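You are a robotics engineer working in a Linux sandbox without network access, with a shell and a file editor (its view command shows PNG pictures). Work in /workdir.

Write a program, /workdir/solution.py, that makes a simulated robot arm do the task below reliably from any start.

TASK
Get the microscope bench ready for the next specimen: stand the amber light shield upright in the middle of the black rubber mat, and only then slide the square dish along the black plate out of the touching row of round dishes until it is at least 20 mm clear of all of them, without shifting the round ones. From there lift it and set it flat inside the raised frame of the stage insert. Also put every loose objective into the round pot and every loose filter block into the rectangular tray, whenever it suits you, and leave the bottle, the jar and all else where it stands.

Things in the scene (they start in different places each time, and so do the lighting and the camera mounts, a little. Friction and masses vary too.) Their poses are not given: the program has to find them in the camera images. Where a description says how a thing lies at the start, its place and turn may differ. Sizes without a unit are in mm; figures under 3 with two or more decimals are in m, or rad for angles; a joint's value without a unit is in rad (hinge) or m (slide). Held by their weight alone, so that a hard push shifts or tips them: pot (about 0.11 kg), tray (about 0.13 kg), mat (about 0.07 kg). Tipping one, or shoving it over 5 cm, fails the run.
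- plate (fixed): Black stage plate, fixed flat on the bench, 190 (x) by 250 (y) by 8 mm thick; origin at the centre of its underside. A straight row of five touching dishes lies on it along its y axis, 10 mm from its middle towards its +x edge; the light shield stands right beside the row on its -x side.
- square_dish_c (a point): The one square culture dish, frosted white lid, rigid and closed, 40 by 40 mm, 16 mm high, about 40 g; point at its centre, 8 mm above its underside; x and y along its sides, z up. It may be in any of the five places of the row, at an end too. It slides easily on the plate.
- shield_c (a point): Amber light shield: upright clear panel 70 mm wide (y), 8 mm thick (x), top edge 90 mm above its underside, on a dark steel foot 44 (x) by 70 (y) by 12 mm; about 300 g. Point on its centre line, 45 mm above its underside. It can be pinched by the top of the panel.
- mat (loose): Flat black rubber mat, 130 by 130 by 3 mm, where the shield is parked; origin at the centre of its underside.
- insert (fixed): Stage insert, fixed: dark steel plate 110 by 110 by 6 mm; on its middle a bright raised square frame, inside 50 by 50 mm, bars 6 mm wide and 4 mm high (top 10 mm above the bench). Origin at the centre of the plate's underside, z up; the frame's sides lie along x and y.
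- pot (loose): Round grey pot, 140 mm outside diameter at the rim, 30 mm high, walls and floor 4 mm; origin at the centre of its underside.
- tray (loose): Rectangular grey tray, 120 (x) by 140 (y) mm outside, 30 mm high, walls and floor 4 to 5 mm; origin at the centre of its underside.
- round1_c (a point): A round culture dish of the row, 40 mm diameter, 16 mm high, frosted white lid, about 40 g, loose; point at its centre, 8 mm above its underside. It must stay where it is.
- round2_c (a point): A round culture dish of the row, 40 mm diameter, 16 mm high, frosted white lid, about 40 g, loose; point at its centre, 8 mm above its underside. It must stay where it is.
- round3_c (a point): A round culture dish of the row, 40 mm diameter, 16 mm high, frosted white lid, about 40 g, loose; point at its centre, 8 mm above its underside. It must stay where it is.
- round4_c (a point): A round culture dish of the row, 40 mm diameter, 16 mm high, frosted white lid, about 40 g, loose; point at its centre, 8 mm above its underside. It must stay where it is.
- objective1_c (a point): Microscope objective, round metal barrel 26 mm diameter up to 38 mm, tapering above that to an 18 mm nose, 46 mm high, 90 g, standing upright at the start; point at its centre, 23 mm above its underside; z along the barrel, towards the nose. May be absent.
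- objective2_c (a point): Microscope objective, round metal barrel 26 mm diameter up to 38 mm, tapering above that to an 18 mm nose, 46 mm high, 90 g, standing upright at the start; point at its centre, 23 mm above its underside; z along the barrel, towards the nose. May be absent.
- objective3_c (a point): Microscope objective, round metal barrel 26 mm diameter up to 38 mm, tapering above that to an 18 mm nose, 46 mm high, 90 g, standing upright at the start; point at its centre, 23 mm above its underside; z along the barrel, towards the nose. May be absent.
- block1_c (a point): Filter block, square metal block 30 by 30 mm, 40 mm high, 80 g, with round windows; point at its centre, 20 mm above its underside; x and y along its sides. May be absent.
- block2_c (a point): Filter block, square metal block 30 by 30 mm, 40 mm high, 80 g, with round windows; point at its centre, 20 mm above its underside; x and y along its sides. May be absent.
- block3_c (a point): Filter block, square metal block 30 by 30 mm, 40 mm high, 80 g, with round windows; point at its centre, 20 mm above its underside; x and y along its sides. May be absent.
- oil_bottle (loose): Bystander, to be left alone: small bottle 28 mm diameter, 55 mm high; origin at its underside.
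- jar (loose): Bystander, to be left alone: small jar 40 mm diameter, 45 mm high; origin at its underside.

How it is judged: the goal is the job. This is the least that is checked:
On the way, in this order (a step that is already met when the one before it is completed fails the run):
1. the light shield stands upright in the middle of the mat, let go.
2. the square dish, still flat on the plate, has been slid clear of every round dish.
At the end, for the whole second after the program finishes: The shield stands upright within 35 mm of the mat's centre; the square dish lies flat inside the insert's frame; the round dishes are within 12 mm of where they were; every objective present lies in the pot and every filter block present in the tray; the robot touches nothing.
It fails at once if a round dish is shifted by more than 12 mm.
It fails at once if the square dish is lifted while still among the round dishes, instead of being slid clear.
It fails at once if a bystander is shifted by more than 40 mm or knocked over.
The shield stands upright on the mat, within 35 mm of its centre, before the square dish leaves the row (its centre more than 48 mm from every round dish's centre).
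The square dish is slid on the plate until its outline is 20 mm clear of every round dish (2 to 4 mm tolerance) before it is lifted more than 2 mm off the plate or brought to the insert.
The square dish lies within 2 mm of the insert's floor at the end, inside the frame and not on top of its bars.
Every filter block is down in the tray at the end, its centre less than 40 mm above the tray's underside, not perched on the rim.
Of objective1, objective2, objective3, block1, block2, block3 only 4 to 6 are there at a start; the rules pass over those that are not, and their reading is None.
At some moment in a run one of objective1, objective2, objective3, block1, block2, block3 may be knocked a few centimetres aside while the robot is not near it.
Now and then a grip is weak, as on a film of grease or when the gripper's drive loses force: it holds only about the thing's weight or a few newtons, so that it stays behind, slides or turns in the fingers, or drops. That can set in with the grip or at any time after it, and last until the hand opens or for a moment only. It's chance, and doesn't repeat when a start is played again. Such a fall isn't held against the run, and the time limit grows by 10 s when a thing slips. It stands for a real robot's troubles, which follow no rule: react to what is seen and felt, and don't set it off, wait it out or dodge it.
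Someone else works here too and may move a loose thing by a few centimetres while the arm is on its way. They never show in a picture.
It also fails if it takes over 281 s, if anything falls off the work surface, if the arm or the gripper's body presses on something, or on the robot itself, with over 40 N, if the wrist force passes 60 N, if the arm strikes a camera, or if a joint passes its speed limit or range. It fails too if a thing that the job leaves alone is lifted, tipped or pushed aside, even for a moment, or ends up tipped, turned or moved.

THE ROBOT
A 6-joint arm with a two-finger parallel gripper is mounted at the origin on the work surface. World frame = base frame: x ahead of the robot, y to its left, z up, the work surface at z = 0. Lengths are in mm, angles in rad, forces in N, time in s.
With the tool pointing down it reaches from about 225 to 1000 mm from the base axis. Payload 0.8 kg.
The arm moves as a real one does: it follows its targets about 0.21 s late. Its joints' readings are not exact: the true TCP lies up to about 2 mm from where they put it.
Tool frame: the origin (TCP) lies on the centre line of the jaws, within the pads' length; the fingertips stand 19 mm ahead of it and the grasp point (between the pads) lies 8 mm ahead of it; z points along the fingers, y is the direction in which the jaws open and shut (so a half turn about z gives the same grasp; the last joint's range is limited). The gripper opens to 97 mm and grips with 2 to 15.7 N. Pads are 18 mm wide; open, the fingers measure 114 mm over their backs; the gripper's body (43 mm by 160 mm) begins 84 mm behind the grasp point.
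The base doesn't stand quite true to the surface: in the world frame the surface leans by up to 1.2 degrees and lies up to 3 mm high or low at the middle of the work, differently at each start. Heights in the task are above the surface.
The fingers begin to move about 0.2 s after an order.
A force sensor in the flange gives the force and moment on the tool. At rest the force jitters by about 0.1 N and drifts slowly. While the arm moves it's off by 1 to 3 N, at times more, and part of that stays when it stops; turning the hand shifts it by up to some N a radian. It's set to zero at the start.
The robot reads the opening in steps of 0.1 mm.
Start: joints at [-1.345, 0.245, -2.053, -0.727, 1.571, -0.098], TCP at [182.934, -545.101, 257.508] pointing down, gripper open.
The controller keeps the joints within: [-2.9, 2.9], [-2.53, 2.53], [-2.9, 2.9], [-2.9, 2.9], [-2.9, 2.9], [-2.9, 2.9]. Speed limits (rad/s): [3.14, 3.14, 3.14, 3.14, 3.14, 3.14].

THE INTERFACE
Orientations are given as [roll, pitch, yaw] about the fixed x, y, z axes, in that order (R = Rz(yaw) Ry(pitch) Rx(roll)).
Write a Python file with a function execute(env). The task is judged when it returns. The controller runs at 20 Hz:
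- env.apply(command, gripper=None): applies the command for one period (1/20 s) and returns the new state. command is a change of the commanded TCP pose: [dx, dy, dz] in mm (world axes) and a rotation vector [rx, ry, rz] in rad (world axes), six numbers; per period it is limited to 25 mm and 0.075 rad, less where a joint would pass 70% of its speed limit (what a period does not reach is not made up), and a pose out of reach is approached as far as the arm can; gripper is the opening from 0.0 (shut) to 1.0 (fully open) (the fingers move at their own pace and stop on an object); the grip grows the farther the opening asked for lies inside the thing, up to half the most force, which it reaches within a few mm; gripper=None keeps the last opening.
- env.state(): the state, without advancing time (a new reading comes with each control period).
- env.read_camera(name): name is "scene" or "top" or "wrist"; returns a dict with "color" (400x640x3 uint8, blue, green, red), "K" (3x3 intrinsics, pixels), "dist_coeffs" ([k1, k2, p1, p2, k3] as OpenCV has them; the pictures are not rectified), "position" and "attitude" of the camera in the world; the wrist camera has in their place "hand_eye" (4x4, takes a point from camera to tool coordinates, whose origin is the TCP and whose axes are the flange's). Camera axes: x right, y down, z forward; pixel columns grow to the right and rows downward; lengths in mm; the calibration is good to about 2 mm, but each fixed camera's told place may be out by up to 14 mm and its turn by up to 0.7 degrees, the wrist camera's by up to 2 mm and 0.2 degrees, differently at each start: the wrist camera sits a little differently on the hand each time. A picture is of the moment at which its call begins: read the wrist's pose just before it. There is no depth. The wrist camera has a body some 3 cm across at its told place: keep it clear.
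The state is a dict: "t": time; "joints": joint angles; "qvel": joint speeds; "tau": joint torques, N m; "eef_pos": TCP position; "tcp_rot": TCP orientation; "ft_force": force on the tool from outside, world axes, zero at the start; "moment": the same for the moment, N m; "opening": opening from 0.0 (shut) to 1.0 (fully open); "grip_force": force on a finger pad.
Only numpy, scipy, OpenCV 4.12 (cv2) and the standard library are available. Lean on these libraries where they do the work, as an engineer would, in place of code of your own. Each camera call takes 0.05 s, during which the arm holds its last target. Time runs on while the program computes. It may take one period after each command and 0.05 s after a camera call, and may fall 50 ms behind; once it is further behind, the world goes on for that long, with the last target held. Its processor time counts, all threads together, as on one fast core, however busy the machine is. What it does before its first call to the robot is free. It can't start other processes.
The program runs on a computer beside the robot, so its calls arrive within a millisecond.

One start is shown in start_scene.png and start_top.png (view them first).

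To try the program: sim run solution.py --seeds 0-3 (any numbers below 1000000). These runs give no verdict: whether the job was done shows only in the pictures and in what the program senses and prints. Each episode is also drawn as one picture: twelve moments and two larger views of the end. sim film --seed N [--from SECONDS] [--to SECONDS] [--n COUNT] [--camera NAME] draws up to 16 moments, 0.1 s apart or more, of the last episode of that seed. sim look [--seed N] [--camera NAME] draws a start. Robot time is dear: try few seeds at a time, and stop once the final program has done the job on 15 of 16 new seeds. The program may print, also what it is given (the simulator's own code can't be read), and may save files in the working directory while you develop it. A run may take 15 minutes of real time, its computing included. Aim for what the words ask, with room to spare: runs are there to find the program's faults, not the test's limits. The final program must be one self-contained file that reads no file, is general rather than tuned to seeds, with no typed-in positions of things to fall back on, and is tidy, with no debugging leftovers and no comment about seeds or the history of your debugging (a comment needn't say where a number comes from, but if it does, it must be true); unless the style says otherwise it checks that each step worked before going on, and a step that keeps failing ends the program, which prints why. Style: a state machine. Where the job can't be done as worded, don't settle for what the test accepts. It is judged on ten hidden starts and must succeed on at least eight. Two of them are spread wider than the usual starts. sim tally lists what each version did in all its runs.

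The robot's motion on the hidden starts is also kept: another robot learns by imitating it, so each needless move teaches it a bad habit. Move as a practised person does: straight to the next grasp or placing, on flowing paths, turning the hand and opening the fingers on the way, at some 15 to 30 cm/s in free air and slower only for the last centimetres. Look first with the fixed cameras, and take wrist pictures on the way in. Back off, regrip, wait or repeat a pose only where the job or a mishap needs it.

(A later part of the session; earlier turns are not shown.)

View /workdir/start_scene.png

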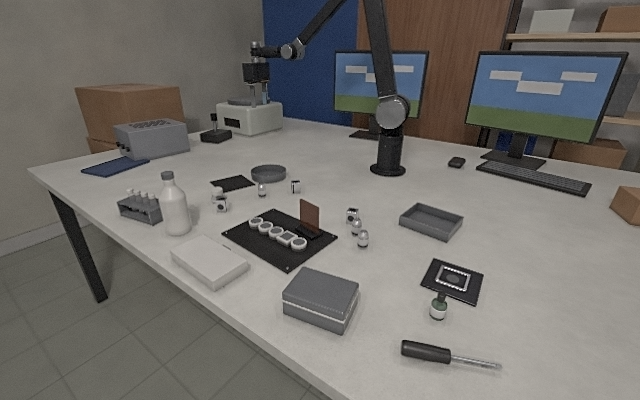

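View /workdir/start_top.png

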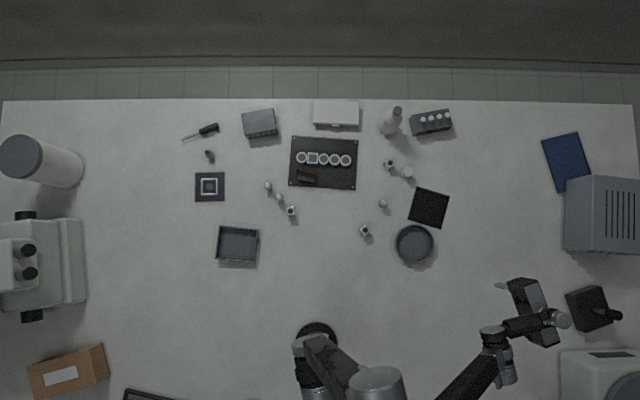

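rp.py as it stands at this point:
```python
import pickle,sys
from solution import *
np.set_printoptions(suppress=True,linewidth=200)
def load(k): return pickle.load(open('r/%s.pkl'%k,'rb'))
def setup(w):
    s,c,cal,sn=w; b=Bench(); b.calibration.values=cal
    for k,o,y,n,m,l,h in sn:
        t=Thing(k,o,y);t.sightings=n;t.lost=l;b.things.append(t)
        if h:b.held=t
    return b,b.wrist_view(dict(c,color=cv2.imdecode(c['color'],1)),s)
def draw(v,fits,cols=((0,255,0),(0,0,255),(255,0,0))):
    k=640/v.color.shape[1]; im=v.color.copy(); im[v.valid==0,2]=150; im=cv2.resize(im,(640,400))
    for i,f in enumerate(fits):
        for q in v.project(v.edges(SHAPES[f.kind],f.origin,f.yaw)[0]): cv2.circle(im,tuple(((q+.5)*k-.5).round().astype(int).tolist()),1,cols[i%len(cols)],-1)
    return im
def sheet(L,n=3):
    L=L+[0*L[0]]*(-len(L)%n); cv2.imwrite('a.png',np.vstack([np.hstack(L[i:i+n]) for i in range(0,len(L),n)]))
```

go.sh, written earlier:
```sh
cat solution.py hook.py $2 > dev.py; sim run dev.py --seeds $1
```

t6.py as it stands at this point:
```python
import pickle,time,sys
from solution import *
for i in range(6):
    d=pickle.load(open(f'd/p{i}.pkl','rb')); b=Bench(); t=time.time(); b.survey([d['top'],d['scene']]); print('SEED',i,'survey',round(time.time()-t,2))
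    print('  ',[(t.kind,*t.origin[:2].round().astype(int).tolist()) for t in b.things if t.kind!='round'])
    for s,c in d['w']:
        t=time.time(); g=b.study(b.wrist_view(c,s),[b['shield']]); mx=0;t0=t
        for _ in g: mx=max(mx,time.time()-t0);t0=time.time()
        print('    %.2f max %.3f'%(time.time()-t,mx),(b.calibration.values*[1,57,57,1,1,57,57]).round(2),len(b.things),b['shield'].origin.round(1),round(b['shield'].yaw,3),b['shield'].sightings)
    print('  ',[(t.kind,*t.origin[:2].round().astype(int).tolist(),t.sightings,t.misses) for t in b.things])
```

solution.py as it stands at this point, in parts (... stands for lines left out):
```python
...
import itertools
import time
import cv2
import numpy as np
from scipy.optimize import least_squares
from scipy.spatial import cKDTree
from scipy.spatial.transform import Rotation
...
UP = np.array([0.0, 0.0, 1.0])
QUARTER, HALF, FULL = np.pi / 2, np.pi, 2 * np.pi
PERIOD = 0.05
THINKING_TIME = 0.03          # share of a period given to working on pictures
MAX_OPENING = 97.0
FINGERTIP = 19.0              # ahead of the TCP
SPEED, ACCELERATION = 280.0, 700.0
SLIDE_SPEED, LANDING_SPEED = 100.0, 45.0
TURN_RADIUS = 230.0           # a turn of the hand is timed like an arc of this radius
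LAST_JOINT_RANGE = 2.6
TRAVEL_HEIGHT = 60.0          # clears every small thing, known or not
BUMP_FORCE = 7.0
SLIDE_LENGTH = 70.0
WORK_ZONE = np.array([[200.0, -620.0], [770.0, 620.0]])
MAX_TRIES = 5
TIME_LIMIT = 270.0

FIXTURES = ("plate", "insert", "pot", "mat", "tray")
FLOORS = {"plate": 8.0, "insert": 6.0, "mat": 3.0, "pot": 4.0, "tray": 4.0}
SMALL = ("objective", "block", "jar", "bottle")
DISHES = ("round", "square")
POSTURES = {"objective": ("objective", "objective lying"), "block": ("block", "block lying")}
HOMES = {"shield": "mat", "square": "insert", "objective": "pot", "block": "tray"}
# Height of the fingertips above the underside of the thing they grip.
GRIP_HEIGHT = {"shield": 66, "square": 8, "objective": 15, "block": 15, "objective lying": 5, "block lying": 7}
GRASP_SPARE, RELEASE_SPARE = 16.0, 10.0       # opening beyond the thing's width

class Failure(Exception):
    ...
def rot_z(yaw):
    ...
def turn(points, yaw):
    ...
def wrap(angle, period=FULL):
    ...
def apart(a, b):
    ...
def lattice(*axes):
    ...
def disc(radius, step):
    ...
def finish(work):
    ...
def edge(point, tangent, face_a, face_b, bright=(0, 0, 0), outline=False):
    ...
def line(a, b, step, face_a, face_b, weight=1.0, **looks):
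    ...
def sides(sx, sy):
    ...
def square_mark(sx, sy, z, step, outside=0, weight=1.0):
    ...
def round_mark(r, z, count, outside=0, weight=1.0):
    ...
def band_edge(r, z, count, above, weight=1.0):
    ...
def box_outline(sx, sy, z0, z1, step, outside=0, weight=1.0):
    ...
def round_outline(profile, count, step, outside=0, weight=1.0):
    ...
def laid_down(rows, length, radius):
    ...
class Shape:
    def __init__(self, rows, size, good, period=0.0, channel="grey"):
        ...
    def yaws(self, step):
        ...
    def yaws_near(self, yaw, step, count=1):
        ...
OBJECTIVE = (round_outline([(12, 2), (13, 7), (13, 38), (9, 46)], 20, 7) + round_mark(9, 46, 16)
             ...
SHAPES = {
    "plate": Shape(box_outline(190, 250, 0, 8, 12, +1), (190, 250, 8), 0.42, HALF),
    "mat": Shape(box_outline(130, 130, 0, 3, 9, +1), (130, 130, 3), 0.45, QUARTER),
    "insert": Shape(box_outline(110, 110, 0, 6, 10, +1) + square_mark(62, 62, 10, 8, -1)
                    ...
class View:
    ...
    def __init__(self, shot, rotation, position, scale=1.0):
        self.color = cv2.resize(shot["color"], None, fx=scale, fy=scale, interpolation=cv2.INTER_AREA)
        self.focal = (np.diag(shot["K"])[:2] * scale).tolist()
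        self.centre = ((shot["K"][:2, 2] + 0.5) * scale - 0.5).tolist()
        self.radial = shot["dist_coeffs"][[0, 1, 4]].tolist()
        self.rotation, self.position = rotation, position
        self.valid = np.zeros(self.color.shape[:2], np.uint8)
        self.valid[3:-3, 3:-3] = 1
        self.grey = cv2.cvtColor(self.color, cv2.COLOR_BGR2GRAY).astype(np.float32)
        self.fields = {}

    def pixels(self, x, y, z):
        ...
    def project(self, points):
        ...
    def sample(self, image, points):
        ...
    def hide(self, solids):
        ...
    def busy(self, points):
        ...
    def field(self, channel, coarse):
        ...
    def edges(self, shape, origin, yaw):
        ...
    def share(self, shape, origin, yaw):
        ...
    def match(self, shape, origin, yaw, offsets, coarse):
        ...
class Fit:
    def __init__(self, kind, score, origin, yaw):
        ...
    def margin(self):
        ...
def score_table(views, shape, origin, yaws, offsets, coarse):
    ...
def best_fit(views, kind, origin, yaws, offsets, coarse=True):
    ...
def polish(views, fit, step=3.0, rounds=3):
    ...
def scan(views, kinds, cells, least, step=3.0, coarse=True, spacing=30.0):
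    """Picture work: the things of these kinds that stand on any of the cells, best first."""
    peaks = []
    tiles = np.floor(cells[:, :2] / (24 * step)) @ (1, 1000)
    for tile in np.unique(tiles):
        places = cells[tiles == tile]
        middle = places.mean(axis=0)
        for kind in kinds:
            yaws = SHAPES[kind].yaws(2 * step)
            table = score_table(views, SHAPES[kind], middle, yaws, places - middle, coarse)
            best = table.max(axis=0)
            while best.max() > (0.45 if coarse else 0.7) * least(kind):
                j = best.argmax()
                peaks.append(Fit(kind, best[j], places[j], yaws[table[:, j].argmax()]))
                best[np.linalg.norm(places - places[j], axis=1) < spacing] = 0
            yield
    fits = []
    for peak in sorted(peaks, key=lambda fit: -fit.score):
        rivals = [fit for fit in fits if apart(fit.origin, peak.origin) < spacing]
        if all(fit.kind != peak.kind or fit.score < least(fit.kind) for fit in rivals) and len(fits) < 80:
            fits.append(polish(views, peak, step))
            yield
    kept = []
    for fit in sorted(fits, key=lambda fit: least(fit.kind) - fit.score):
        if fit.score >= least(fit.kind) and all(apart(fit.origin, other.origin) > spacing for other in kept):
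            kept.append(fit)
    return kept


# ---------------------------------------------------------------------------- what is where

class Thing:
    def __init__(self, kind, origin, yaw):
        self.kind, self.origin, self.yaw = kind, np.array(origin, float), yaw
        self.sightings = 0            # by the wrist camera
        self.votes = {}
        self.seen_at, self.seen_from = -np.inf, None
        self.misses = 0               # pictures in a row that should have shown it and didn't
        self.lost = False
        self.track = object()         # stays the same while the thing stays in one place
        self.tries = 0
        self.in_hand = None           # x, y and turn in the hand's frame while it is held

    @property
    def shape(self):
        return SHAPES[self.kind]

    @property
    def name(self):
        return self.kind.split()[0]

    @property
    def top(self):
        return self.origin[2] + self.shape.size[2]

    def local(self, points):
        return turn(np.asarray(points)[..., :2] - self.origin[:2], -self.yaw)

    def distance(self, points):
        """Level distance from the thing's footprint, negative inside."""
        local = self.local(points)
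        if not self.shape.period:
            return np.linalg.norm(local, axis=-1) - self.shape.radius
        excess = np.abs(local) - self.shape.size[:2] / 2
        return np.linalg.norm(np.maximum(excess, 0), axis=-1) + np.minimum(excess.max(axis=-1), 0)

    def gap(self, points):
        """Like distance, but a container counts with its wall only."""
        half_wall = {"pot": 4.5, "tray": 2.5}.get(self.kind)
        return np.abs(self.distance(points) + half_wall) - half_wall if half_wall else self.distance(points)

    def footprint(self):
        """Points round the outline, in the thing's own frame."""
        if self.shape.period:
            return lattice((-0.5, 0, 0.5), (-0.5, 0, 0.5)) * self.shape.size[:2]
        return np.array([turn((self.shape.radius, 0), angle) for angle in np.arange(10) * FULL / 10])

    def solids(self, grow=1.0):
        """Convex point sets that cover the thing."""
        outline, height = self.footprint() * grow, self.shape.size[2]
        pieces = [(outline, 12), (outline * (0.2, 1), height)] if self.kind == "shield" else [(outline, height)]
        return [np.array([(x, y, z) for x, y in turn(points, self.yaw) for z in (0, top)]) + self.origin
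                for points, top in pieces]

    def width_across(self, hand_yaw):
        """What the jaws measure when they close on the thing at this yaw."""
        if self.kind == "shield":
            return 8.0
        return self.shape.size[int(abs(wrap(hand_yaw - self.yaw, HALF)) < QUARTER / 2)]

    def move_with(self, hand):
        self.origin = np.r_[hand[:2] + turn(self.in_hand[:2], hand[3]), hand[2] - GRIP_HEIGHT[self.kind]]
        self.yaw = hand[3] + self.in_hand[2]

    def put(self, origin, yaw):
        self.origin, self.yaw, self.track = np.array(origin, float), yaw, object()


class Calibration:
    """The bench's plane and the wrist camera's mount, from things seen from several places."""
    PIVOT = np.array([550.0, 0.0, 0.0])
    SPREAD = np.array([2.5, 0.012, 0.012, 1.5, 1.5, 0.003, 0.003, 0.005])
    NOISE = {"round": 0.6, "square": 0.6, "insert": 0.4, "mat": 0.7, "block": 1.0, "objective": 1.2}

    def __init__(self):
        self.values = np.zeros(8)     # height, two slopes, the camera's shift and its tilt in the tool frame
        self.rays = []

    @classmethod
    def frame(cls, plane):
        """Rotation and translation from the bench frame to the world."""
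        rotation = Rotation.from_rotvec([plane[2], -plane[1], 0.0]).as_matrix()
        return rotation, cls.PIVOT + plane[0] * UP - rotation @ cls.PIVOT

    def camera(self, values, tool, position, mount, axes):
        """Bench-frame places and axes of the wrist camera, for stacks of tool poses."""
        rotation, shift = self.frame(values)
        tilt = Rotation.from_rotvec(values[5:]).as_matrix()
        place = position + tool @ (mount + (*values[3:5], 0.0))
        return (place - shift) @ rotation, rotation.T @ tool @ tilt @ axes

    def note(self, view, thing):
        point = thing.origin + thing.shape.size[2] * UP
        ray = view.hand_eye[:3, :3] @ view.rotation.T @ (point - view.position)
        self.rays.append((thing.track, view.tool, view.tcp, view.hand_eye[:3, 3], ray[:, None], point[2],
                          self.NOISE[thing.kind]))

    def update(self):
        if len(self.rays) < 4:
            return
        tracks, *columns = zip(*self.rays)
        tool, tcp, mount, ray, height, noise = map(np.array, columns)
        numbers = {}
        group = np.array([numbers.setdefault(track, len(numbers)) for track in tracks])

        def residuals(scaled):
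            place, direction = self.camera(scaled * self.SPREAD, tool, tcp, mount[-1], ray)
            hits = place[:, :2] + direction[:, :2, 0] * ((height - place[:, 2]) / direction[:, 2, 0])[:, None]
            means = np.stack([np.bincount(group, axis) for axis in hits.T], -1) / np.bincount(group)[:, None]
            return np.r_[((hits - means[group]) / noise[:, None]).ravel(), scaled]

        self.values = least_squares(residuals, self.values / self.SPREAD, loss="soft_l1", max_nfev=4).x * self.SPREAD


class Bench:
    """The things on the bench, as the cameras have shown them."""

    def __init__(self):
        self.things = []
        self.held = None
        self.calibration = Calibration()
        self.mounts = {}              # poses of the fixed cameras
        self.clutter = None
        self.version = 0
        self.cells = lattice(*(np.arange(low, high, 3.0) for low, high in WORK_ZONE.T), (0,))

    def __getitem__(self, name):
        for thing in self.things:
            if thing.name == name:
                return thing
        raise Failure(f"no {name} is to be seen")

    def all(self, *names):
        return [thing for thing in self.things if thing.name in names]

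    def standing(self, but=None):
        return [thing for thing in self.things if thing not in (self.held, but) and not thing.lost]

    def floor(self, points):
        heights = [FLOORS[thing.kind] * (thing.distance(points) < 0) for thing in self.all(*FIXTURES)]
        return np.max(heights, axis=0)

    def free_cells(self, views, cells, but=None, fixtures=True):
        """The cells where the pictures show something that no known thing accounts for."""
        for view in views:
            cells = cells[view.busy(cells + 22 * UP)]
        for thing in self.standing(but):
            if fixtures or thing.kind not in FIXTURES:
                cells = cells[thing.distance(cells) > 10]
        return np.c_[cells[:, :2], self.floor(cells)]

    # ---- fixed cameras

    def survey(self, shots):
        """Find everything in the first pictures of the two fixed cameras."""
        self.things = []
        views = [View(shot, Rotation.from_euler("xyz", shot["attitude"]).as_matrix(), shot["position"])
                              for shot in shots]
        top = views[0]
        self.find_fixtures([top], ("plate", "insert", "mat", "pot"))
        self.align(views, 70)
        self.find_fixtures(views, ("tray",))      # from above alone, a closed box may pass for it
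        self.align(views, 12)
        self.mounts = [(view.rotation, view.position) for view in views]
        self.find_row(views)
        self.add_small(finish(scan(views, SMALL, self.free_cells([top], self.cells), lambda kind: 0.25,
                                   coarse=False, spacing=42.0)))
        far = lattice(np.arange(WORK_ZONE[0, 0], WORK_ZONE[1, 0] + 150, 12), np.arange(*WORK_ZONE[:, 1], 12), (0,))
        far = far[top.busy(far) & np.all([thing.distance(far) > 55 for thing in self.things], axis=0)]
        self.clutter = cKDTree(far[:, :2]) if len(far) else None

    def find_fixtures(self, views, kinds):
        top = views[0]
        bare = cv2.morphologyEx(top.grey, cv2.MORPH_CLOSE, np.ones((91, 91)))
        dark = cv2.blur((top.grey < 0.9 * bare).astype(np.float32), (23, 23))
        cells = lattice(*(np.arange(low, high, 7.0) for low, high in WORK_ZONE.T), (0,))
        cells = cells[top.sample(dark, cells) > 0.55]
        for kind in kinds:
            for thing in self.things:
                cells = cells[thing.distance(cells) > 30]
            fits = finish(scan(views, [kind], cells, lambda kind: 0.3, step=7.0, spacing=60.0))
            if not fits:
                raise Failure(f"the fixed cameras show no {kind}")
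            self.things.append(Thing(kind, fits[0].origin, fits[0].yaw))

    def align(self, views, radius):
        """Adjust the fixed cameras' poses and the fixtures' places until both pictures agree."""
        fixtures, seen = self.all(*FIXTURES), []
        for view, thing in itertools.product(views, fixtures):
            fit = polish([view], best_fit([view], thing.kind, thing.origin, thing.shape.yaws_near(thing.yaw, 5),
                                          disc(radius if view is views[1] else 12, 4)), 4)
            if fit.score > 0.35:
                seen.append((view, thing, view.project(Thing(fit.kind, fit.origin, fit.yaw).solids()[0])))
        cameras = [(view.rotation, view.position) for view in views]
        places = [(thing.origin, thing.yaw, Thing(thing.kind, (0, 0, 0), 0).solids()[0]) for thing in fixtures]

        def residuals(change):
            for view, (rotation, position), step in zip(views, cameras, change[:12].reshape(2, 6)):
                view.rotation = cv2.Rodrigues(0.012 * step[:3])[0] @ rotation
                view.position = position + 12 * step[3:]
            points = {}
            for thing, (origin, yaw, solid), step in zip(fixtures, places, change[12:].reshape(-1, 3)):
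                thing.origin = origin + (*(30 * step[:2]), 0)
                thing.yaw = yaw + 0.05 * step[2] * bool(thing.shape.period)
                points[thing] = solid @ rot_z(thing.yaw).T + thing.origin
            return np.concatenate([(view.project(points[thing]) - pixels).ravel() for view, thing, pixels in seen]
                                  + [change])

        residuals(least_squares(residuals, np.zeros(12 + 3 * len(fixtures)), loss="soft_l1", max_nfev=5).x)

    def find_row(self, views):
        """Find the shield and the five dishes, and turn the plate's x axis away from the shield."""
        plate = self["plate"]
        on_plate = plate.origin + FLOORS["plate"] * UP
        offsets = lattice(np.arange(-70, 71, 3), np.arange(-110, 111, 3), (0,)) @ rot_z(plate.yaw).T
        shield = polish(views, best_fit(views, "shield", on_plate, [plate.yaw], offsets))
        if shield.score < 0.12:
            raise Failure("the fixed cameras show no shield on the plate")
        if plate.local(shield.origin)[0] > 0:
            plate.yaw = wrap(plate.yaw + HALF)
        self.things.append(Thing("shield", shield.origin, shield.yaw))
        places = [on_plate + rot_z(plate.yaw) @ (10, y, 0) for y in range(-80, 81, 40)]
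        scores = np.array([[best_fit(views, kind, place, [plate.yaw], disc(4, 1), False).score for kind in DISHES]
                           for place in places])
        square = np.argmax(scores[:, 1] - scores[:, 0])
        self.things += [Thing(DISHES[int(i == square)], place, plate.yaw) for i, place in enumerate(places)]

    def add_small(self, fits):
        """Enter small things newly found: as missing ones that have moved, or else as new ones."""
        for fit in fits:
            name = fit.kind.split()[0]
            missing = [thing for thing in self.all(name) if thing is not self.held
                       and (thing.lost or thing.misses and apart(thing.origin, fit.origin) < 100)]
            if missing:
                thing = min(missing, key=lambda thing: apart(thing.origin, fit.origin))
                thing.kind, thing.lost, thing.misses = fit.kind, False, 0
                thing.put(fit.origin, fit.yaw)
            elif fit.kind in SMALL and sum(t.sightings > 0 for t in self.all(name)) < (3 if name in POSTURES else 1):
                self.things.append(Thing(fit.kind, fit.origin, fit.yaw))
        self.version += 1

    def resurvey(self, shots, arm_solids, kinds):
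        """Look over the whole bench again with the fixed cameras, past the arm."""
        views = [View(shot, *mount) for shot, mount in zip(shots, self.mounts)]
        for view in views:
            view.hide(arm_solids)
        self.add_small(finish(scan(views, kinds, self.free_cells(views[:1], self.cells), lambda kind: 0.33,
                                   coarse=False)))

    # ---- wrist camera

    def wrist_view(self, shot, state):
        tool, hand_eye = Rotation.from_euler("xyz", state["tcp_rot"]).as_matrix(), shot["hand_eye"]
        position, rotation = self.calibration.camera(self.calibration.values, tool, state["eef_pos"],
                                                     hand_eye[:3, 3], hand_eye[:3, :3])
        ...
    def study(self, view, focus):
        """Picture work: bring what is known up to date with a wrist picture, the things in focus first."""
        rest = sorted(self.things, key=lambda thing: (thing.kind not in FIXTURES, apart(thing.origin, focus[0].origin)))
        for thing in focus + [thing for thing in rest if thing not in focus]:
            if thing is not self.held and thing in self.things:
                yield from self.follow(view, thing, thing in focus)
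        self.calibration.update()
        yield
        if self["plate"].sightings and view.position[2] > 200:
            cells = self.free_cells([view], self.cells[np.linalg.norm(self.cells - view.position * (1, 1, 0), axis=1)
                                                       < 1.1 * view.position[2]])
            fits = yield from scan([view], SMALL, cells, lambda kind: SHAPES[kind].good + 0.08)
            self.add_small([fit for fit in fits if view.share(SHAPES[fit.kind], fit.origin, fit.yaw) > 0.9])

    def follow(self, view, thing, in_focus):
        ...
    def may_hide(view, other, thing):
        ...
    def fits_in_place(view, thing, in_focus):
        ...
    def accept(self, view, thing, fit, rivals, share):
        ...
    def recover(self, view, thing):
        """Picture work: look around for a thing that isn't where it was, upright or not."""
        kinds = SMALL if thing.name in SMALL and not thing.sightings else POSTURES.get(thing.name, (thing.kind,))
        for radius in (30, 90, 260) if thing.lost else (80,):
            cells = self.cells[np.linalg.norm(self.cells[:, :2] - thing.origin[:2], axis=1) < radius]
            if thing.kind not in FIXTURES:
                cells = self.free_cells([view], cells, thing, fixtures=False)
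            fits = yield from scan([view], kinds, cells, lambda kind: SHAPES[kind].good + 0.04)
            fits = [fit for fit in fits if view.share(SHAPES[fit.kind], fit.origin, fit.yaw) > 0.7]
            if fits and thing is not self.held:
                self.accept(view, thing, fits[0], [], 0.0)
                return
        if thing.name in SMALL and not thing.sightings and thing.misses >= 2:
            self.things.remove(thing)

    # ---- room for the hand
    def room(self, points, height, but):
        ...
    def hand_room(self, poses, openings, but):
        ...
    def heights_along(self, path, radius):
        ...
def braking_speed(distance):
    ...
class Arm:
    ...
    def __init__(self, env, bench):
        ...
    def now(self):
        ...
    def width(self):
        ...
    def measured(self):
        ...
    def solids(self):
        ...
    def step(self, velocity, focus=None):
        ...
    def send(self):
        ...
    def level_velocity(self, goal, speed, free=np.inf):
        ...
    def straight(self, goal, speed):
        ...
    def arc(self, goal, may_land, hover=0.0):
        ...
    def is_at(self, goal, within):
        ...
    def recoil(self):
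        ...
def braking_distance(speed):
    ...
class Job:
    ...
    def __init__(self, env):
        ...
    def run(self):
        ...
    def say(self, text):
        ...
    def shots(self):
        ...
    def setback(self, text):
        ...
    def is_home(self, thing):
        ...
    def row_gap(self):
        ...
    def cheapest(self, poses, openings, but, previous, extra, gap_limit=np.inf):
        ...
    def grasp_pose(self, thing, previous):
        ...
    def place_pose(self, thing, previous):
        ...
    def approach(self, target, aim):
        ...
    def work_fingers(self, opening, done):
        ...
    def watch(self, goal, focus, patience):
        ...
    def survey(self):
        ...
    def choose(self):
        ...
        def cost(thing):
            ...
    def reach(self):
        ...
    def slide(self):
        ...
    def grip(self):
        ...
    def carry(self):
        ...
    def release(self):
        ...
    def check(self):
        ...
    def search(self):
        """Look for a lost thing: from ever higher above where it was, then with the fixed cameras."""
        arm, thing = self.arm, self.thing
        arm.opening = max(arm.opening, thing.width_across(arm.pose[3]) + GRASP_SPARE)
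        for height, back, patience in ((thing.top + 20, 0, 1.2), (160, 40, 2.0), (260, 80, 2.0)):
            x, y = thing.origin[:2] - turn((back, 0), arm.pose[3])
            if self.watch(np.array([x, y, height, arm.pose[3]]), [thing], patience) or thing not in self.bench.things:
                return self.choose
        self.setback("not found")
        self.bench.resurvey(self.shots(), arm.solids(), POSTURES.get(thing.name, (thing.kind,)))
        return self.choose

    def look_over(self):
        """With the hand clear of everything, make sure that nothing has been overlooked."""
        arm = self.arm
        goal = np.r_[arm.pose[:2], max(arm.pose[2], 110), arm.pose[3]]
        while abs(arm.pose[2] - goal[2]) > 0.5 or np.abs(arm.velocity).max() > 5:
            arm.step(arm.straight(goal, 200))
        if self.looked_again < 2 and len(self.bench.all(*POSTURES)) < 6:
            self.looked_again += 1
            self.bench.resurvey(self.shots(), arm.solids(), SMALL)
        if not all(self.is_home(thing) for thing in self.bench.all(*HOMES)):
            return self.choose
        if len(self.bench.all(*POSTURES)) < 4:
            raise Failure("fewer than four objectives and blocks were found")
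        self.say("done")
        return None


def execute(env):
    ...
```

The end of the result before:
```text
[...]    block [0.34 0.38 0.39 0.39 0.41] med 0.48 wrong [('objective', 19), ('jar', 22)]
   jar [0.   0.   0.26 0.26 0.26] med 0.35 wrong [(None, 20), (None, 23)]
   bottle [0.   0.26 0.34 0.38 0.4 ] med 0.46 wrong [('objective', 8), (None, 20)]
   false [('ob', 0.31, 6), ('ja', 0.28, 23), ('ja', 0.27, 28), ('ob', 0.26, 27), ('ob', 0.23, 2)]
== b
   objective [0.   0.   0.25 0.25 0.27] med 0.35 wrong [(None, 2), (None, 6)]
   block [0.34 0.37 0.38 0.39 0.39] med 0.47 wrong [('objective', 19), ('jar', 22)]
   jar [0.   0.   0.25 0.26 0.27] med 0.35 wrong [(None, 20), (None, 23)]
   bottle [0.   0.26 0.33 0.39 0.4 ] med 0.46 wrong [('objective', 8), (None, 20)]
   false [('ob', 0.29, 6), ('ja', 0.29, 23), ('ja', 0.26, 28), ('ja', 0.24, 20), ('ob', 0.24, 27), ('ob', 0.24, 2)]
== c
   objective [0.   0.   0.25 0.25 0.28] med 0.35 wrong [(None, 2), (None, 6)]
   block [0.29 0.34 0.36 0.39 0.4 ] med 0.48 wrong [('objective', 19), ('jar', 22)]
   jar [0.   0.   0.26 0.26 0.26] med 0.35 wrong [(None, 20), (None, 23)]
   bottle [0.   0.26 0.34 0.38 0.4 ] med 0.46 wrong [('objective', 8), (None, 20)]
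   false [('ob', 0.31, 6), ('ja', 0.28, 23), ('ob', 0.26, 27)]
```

```bash
cd /workdir; python3 - <<'E'
s=open('solution.py').read()
def rep(a,b):
    global s
    assert s.count(a)==1,a
    s=s.replace(a,b)
rep('''        self.color = cv2.resize(shot["color"], None, fx=scale, fy=scale, interpolation=cv2.INTER_AREA)
''','''        self.color = cv2.resize(shot["color"], None, fx=scale, fy=scale,
                                interpolation=cv2.INTER_AREA if scale < 1 else cv2.INTER_CUBIC)
''')
a=s.index('        self.add_small(finish(scan(views, SMALL, self.free_cells([top]'); b=s.index('        far = lattice')
s=s[:a]+'        self.look_far(shots, SMALL)\n'+s[b:]
a=s.index('    def resurvey'); b=s.index('    # ---- wrist camera')
s=s[:a]+'''    def look_far(self, shots, kinds, arm_solids=()):
        """Look over the whole bench with the fixed cameras for small things not yet accounted for."""
        def least(kind):
            return FAR_SCORES.get(kind, 0.33) + 0.03 * bool(arm_solids)

        plain = View(shots[0], *self.mounts[0])
        views = [View(shot, *mount, 1.4) for shot, mount in zip(shots, self.mounts)]
        for view in (plain, *views):
            view.hide(arm_solids)
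        views[1].hide(self["shield"].solids())
        cells = self.free_cells(plain, self.cells)
        for place in self.refuted:
            cells = cells[np.linalg.norm(cells - place, axis=1) > 25]
        names = set()
        for fit in finish(scan(views, kinds, cells, least, coarse=False, spacing=42.0)):
            fits = [fit]
            if fit.kind in BYSTANDERS and (fit.kind in names or any(t.sightings for t in self.all(fit.kind))):
                # There is only one of each bystander, so this is a part or nothing.
                fits = finish(scan(views, tuple(POSTURES), fit.origin + disc(12, 3), least, coarse=False))
            names.add(fit.kind)
            self.add_small(fits)

'''+s[b:]
s=s.replace("self.bench.resurvey(self.shots(), arm.solids(), POSTURES.get(thing.name, (thing.kind,)))","self.bench.look_far(self.shots(), POSTURES.get(thing.name, (thing.kind,)), arm.solids())")
s=s.replace("self.bench.resurvey(self.shots(), arm.solids(), SMALL)","self.bench.look_far(self.shots(), SMALL, arm.solids())")
rep('''SMALL = ("objective", "block", "jar", "bottle")
''','''BYSTANDERS = ("jar", "bottle")
SMALL = ("objective", "block", *BYSTANDERS)
FAR_SCORES = {"objective": 0.22, "block": 0.31, "jar": 0.24, "bottle": 0.28}    # least, in the fixed cameras
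''')
rep("def free_cells(self, views, cells,","def free_cells(self, view, cells,")
rep("""        for view in views:
            cells = cells[view.busy(cells + 22 * UP)]
""","""        cells = cells[view.busy(cells + 22 * UP)]
""")
rep("the pictures show something","the picture shows something")
s=s.replace("self.free_cells([view], ","self.free_cells(view, ")
rep("            self.things.remove(thing)\n","            self.things.remove(thing)\n            self.refuted.append(thing.origin)\n")
rep("        self.clutter = None\n","        self.refuted = []             # places where a thing made out from afar proved not to be\n        self.clutter = None\n")
rep('''        cells = lattice(*(np.arange(low, high, 7.0) for low, high in WORK_ZONE.T), (0,))
        cells = cells[top''','''        cells = lattice(*(np.arange(low + 50, high - 50, 7.0) for low, high in WORK_ZONE.T), (0,))
        cells = cells[top''')
rep("WORK_ZONE = np.array([[200.0, -620.0], [770.0, 620.0]])","WORK_ZONE = np.array([[160.0, -680.0], [775.0, 680.0]])      # corners of the area searched")
rep("lambda kind: 0.3, step=7.0","lambda kind: 0.26, step=7.0")
open('solution.py','w').write(s)
E
cat > t14.py <<'E'
from rp import *
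import glob
F=[pickle.load(open(f,'rb')) for f in sorted(glob.glob('f/*.pkl'))]+[[d['top'],d['scene']] for d in (pickle.load(open(f'd/p{i}.pkl','rb')) for i in range(6))]
OUT=pickle.load(open('fx.pkl','rb'))
from multiprocessing import Pool
def f(i):
    b=Bench();t=time.time();b.survey(F[i]); old=dict((k,o) for k,o,y in OUT[i][2])
    return i,round(time.time()-t,1),[round(apart(b[k].origin,old[k])) for k in FIXTURES+('shield','square')],b['tray'].origin.round(),[len(b.all(k)) for k in SMALL]
for x in Pool(4).map(f,range(len(F))): print(*x)
E
OMP_NUM_THREADS=1 python3 t14.py
cat > drop.py <<'E'

def TRICK(job,state):
    arm=job.arm
    if not hasattr(job,'done'):
        job.done=set(); send=arm.send
        def s2():
            h=job.bench.held
            if h and h.name not in job.done and arm.now>job.t0+DROP_AFTER:
                job.done.add(h.name); arm.opening=arm.width+8; job.t1=arm.now; print('DROP',h.kind,round(arm.now,1),arm.measured().round())
            if h and arm.opening>job.held_width and arm.now>getattr(job,'t1',-9)+.14 and arm.now<getattr(job,'t1',-9)+.3: arm.opening=max(job.held_width-10,0)
            send()
        arm.send=s2
    if state.__name__=='carry': job.t0=arm.now
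DROP_AFTER=0.9
E
rm -f r/*; sh go.sh 5-8 drop.py
```

```text
0 1.8 [2, 2, 2, 3, 2, 2, 2] [573. 420.   0.] [3, 3, 1, 1]
1 1.6 [0, 0, 0, 0, 0, 0, 0] [484. 470.   0.] [3, 3, 1, 1]
2 2.0 [1, 0, 0, 0, 1, 0, 1] [ 381. -377.    0.] [1, 3, 1, 1]
3 1.5 [0, 1, 0, 0, 0, 1, 0] [323. 308.   0.] [1, 3, 1, 1]
4 1.6 [0, 1, 0, 0, 0, 0, 0] [425. 357.   0.] [3, 3, 1, 1]
5 1.5 [0, 1, 1, 0, 0, 0, 0] [290. 318.   0.] [2, 3, 1, 1]
6 2.1 [1, 1, 1, 1, 1, 1, 1] [499. 471.   0.] [2, 2, 0, 1]
7 1.6 [1, 1, 0, 1, 0, 1, 1] [493. 396.   0.] [3, 3, 1, 1]
8 1.6 [1, 1, 3, 1, 1, 1, 1] [369. 297.   0.] [3, 2, 1, 0]
9 2.0 [0, 1, 1, 0, 1, 0, 0] [550. 439.   0.] [3, 3, 1, 1]
10 1.2 [3, 3, 3, 4, 3, 3, 3] [ 420. -454.    0.] [2, 2, 1, 1]
11 1.4 [0, 0, 1, 1, 0, 0, 0] [ 423. -466.    0.] [2, 2, 1, 1]
12 1.3 [3, 3, 3, 3, 3, 2, 3] [494. 316.   0.] [1, 3, 0, 1]
13 1.7 [0, 0, 1, 0, 1, 0, 0] [502. 392.   0.] [3, 3, 1, 1]
14 1.7 [1, 1, 1, 1, 1, 1, 1] [ 444. -464.    0.] [2, 2, 1, 1]
15 1.3 [0, 0, 0, 0, 0, 0, 0] [462. 141.   0.] [2, 3, 1, 1]
16 1.4 [1, 0, 0, 0, 0, 0, 1] [ 499. -473.    0.] [3, 3, 1, 1]
17 1.3 [1, 1, 3, 1, 3, 1, 1] [ 379. -215.    0.] [1, 3, 1, 1]
18 1.5 [0, 0, 1, 0, 0, 0, 0] [425. 500.   0.] [3, 3, 1, 1]
19 1.9 [0, 0, 0, 1, 0, 0, 0] [301. 347.   0.] [3, 2, 1, 1]
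20 1.9 [1, 0, 1, 1, 1, 0, 1] [ 317. -315.    0.] [3, 3, 0, 1]
21 1.5 [0, 0, 0, 1, 0, 1, 0] [ 472. -453.    0.] [3, 1, 1, 1]
22 1.4 [0, 1, 1, 1, 0, 0, 0] [ 445. -481.    0.] [2, 3, 1, 1]
23 2.0 [2, 2, 3, 3, 3, 2, 2] [400. 221.   0.] [3, 3, 1, 1]
24 1.7 [1, 2, 1, 1, 1, 1, 1] [507. 483.   0.] [3, 3, 1, 1]
25 1.4 [0, 0, 0, 0, 0, 0, 0] [ 428. -494.    0.] [2, 2, 1, 1]
26 1.7 [1, 0, 1, 0, 1, 0, 1] [ 383. -192.    0.] [3, 3, 1, 1]
27 1.5 [4, 2, 2, 2, 4, 2, 4] [ 370. -267.    0.] [4, 3, 1, 0]
28 1.8 [0, 1, 0, 1, 0, 0, 0] [ 343. -247.    0.] [2, 3, 1, 1]
29 1.3 [1, 1, 1, 1, 1, 0, 1] [ 466. -134.    0.] [2, 3, 1, 1]
seed 5: ran (35.21 s, 4.36 s of it while the program computed)
  peaks (forces smoothed over 0.04 s; joint_speed as a share of its limit): {'wrist_N': 3.64, 'joint_speed': 0.28}
  printed:
       1.6 s  found bottle, block, block, block, jar, objective, objective
    DROP shield 7.1 [460. 133. 157.  -2.]
       7.7 s  shield: dropped
      13.8 s  shield: not found
      20.5 s  shield: not found
      27.3 s  shield: not found
      33.8 s  shield: not found
    stopped the shield keeps failing (not found)
    cal [-3.4   0.04  1.15  0.61 -0.27  0.06 -0.   -0.24]
    [('bottle', 12), ('block', 6), ('block', 2), ('block', 1), ('jar', 0), ('objective', 29), ('objective', 27)]
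    rec 1
seed 6: ran (60.67 s, 2.27 s of it while the program computed)
  peaks (forces smoothed over 0.04 s; joint_speed as a share of its limit): {'wrist_N': 8.72, 'joint_speed': 0.27}; upsets: ['objective1 knocked at 20.4 s']
  printed:
       1.9 s  found block, block, objective, jar, objective, bottle
    DROP shield 7.3 [541.  63. 157.  -2.]
       7.8 s  shield: dropped
      13.2 s  shield: placed (mat)
    DROP square 18.5 [ 580. -134.   98.   -2.]
      19.0 s  square: dropped
      24.2 s  square: placed (insert)
    DROP objective 27.6 [ 381. -294.  103.   -1.]
      28.1 s  objective: dropped
      33.7 s  block: dropped
    DROP block 37.1 [478. 123. 103.  -1.]
      37.8 s  block: dropped
      43.8 s  block: placed (tray)
      51.0 s  objective: placed (pot)
      58.0 s  block: placed (tray)
      58.8 s  done
    cal [ 2.03 -0.66  0.25 -0.12 -0.15 -0.07 -0.11 -0.24]
    [('block', 23), ('block', 28), ('objective lying', 18), ('jar', 3), ('objective', 18), ('bottle', 16)]
    rec 2
seed 7: ran (26.1 s, 1.7 s of it while the program computed)
  peaks (forces smoothed over 0.04 s; joint_speed as a share of its limit): {'wrist_N': 4.65, 'joint_speed': 0.44}
  printed:
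       1.8 s  found block, bottle, block, block, objective, objective, jar, objective
    DROP shield 7.6 [455. 203. 157.  -2.]
       8.1 s  shield: dropped
      13.6 s  shield: the fingers closed to 1 mm
      17.2 s  shield: the fingers closed to 1 mm
      21.3 s  shield: the fingers closed to 1 mm
      24.7 s  shield: the fingers closed to 1 mm
    stopped the shield keeps failing (the fingers closed to 1 mm)
    cal [ 1.26  0.73  0.98 -0.16  2.26  0.13  0.03 -0.17]
    [('block', 22), ('bottle', 0), ('block', 28), ('block', 26), ('objective', 3), ('objective', 3), ('jar', 0), ('objective', 2)]
    rec 0
seed 8: ran (49.82 s, 2.12 s of it while the program computed)
  peaks (forces smoothed over 0.04 s; joint_speed as a share of its limit): {'wrist_N': 48.89, 'joint_speed': 0.38}; upsets: ['mat was moved 16 mm at 8.3 s', 'block2 knocked at 17.2 s']
  printed:
       2.1 s  found bottle, objective, block, block, objective, block, jar
    DROP shield 7.6 [526. 125. 153.  -1.]
       8.1 s  shield: dropped
      13.7 s  shield: placed (mat)
    DROP square 18.8 [468. 116. 102.  -1.]
      19.3 s  square: dropped
      21.1 s  square: the fingers closed to 30 mm
      26.9 s  square: placed (insert)
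    DROP block 30.2 [456. 184. 107.  -1.]
      30.7 s  block: dropped
      38.6 s  block: placed (tray)
    DROP objective 42.2 [ 443. -151.  104.   -1.]
      42.8 s  objective: dropped
      45.2 s  objective lying: touched
      46.1 s  objective lying: touched
      46.9 s  objective lying: touched
      47.6 s  objective lying: touched
      48.4 s  objective lying: touched
    stopped the objective keeps failing (touched)
    cal [-1.6  -0.31 -0.03  1.02  1.3  -0.   -0.04 -0.35]
    [('bottle', 11), ('objective', 9), ('block lying', 19), ('block', 14), ('objective lying', 19), ('block', 36), ('jar', 0), ('objective lying', 21)]
    rec 3
seed 5 drawn, picture: /workdir/pics/film_43_5.png
seed 6 drawn, picture: /workdir/pics/film_43_6.png
seed 7 drawn, picture: /workdir/pics/film_43_7.png
seed 8 drawn, picture: /workdir/pics/film_43_8.png
4 run
```

View /workdir/pics/film_43_5.png

View /workdir/pics/film_43_7.png

View /workdir/pics/film_43_8.png

View /workdir/pics/film_43_6.png

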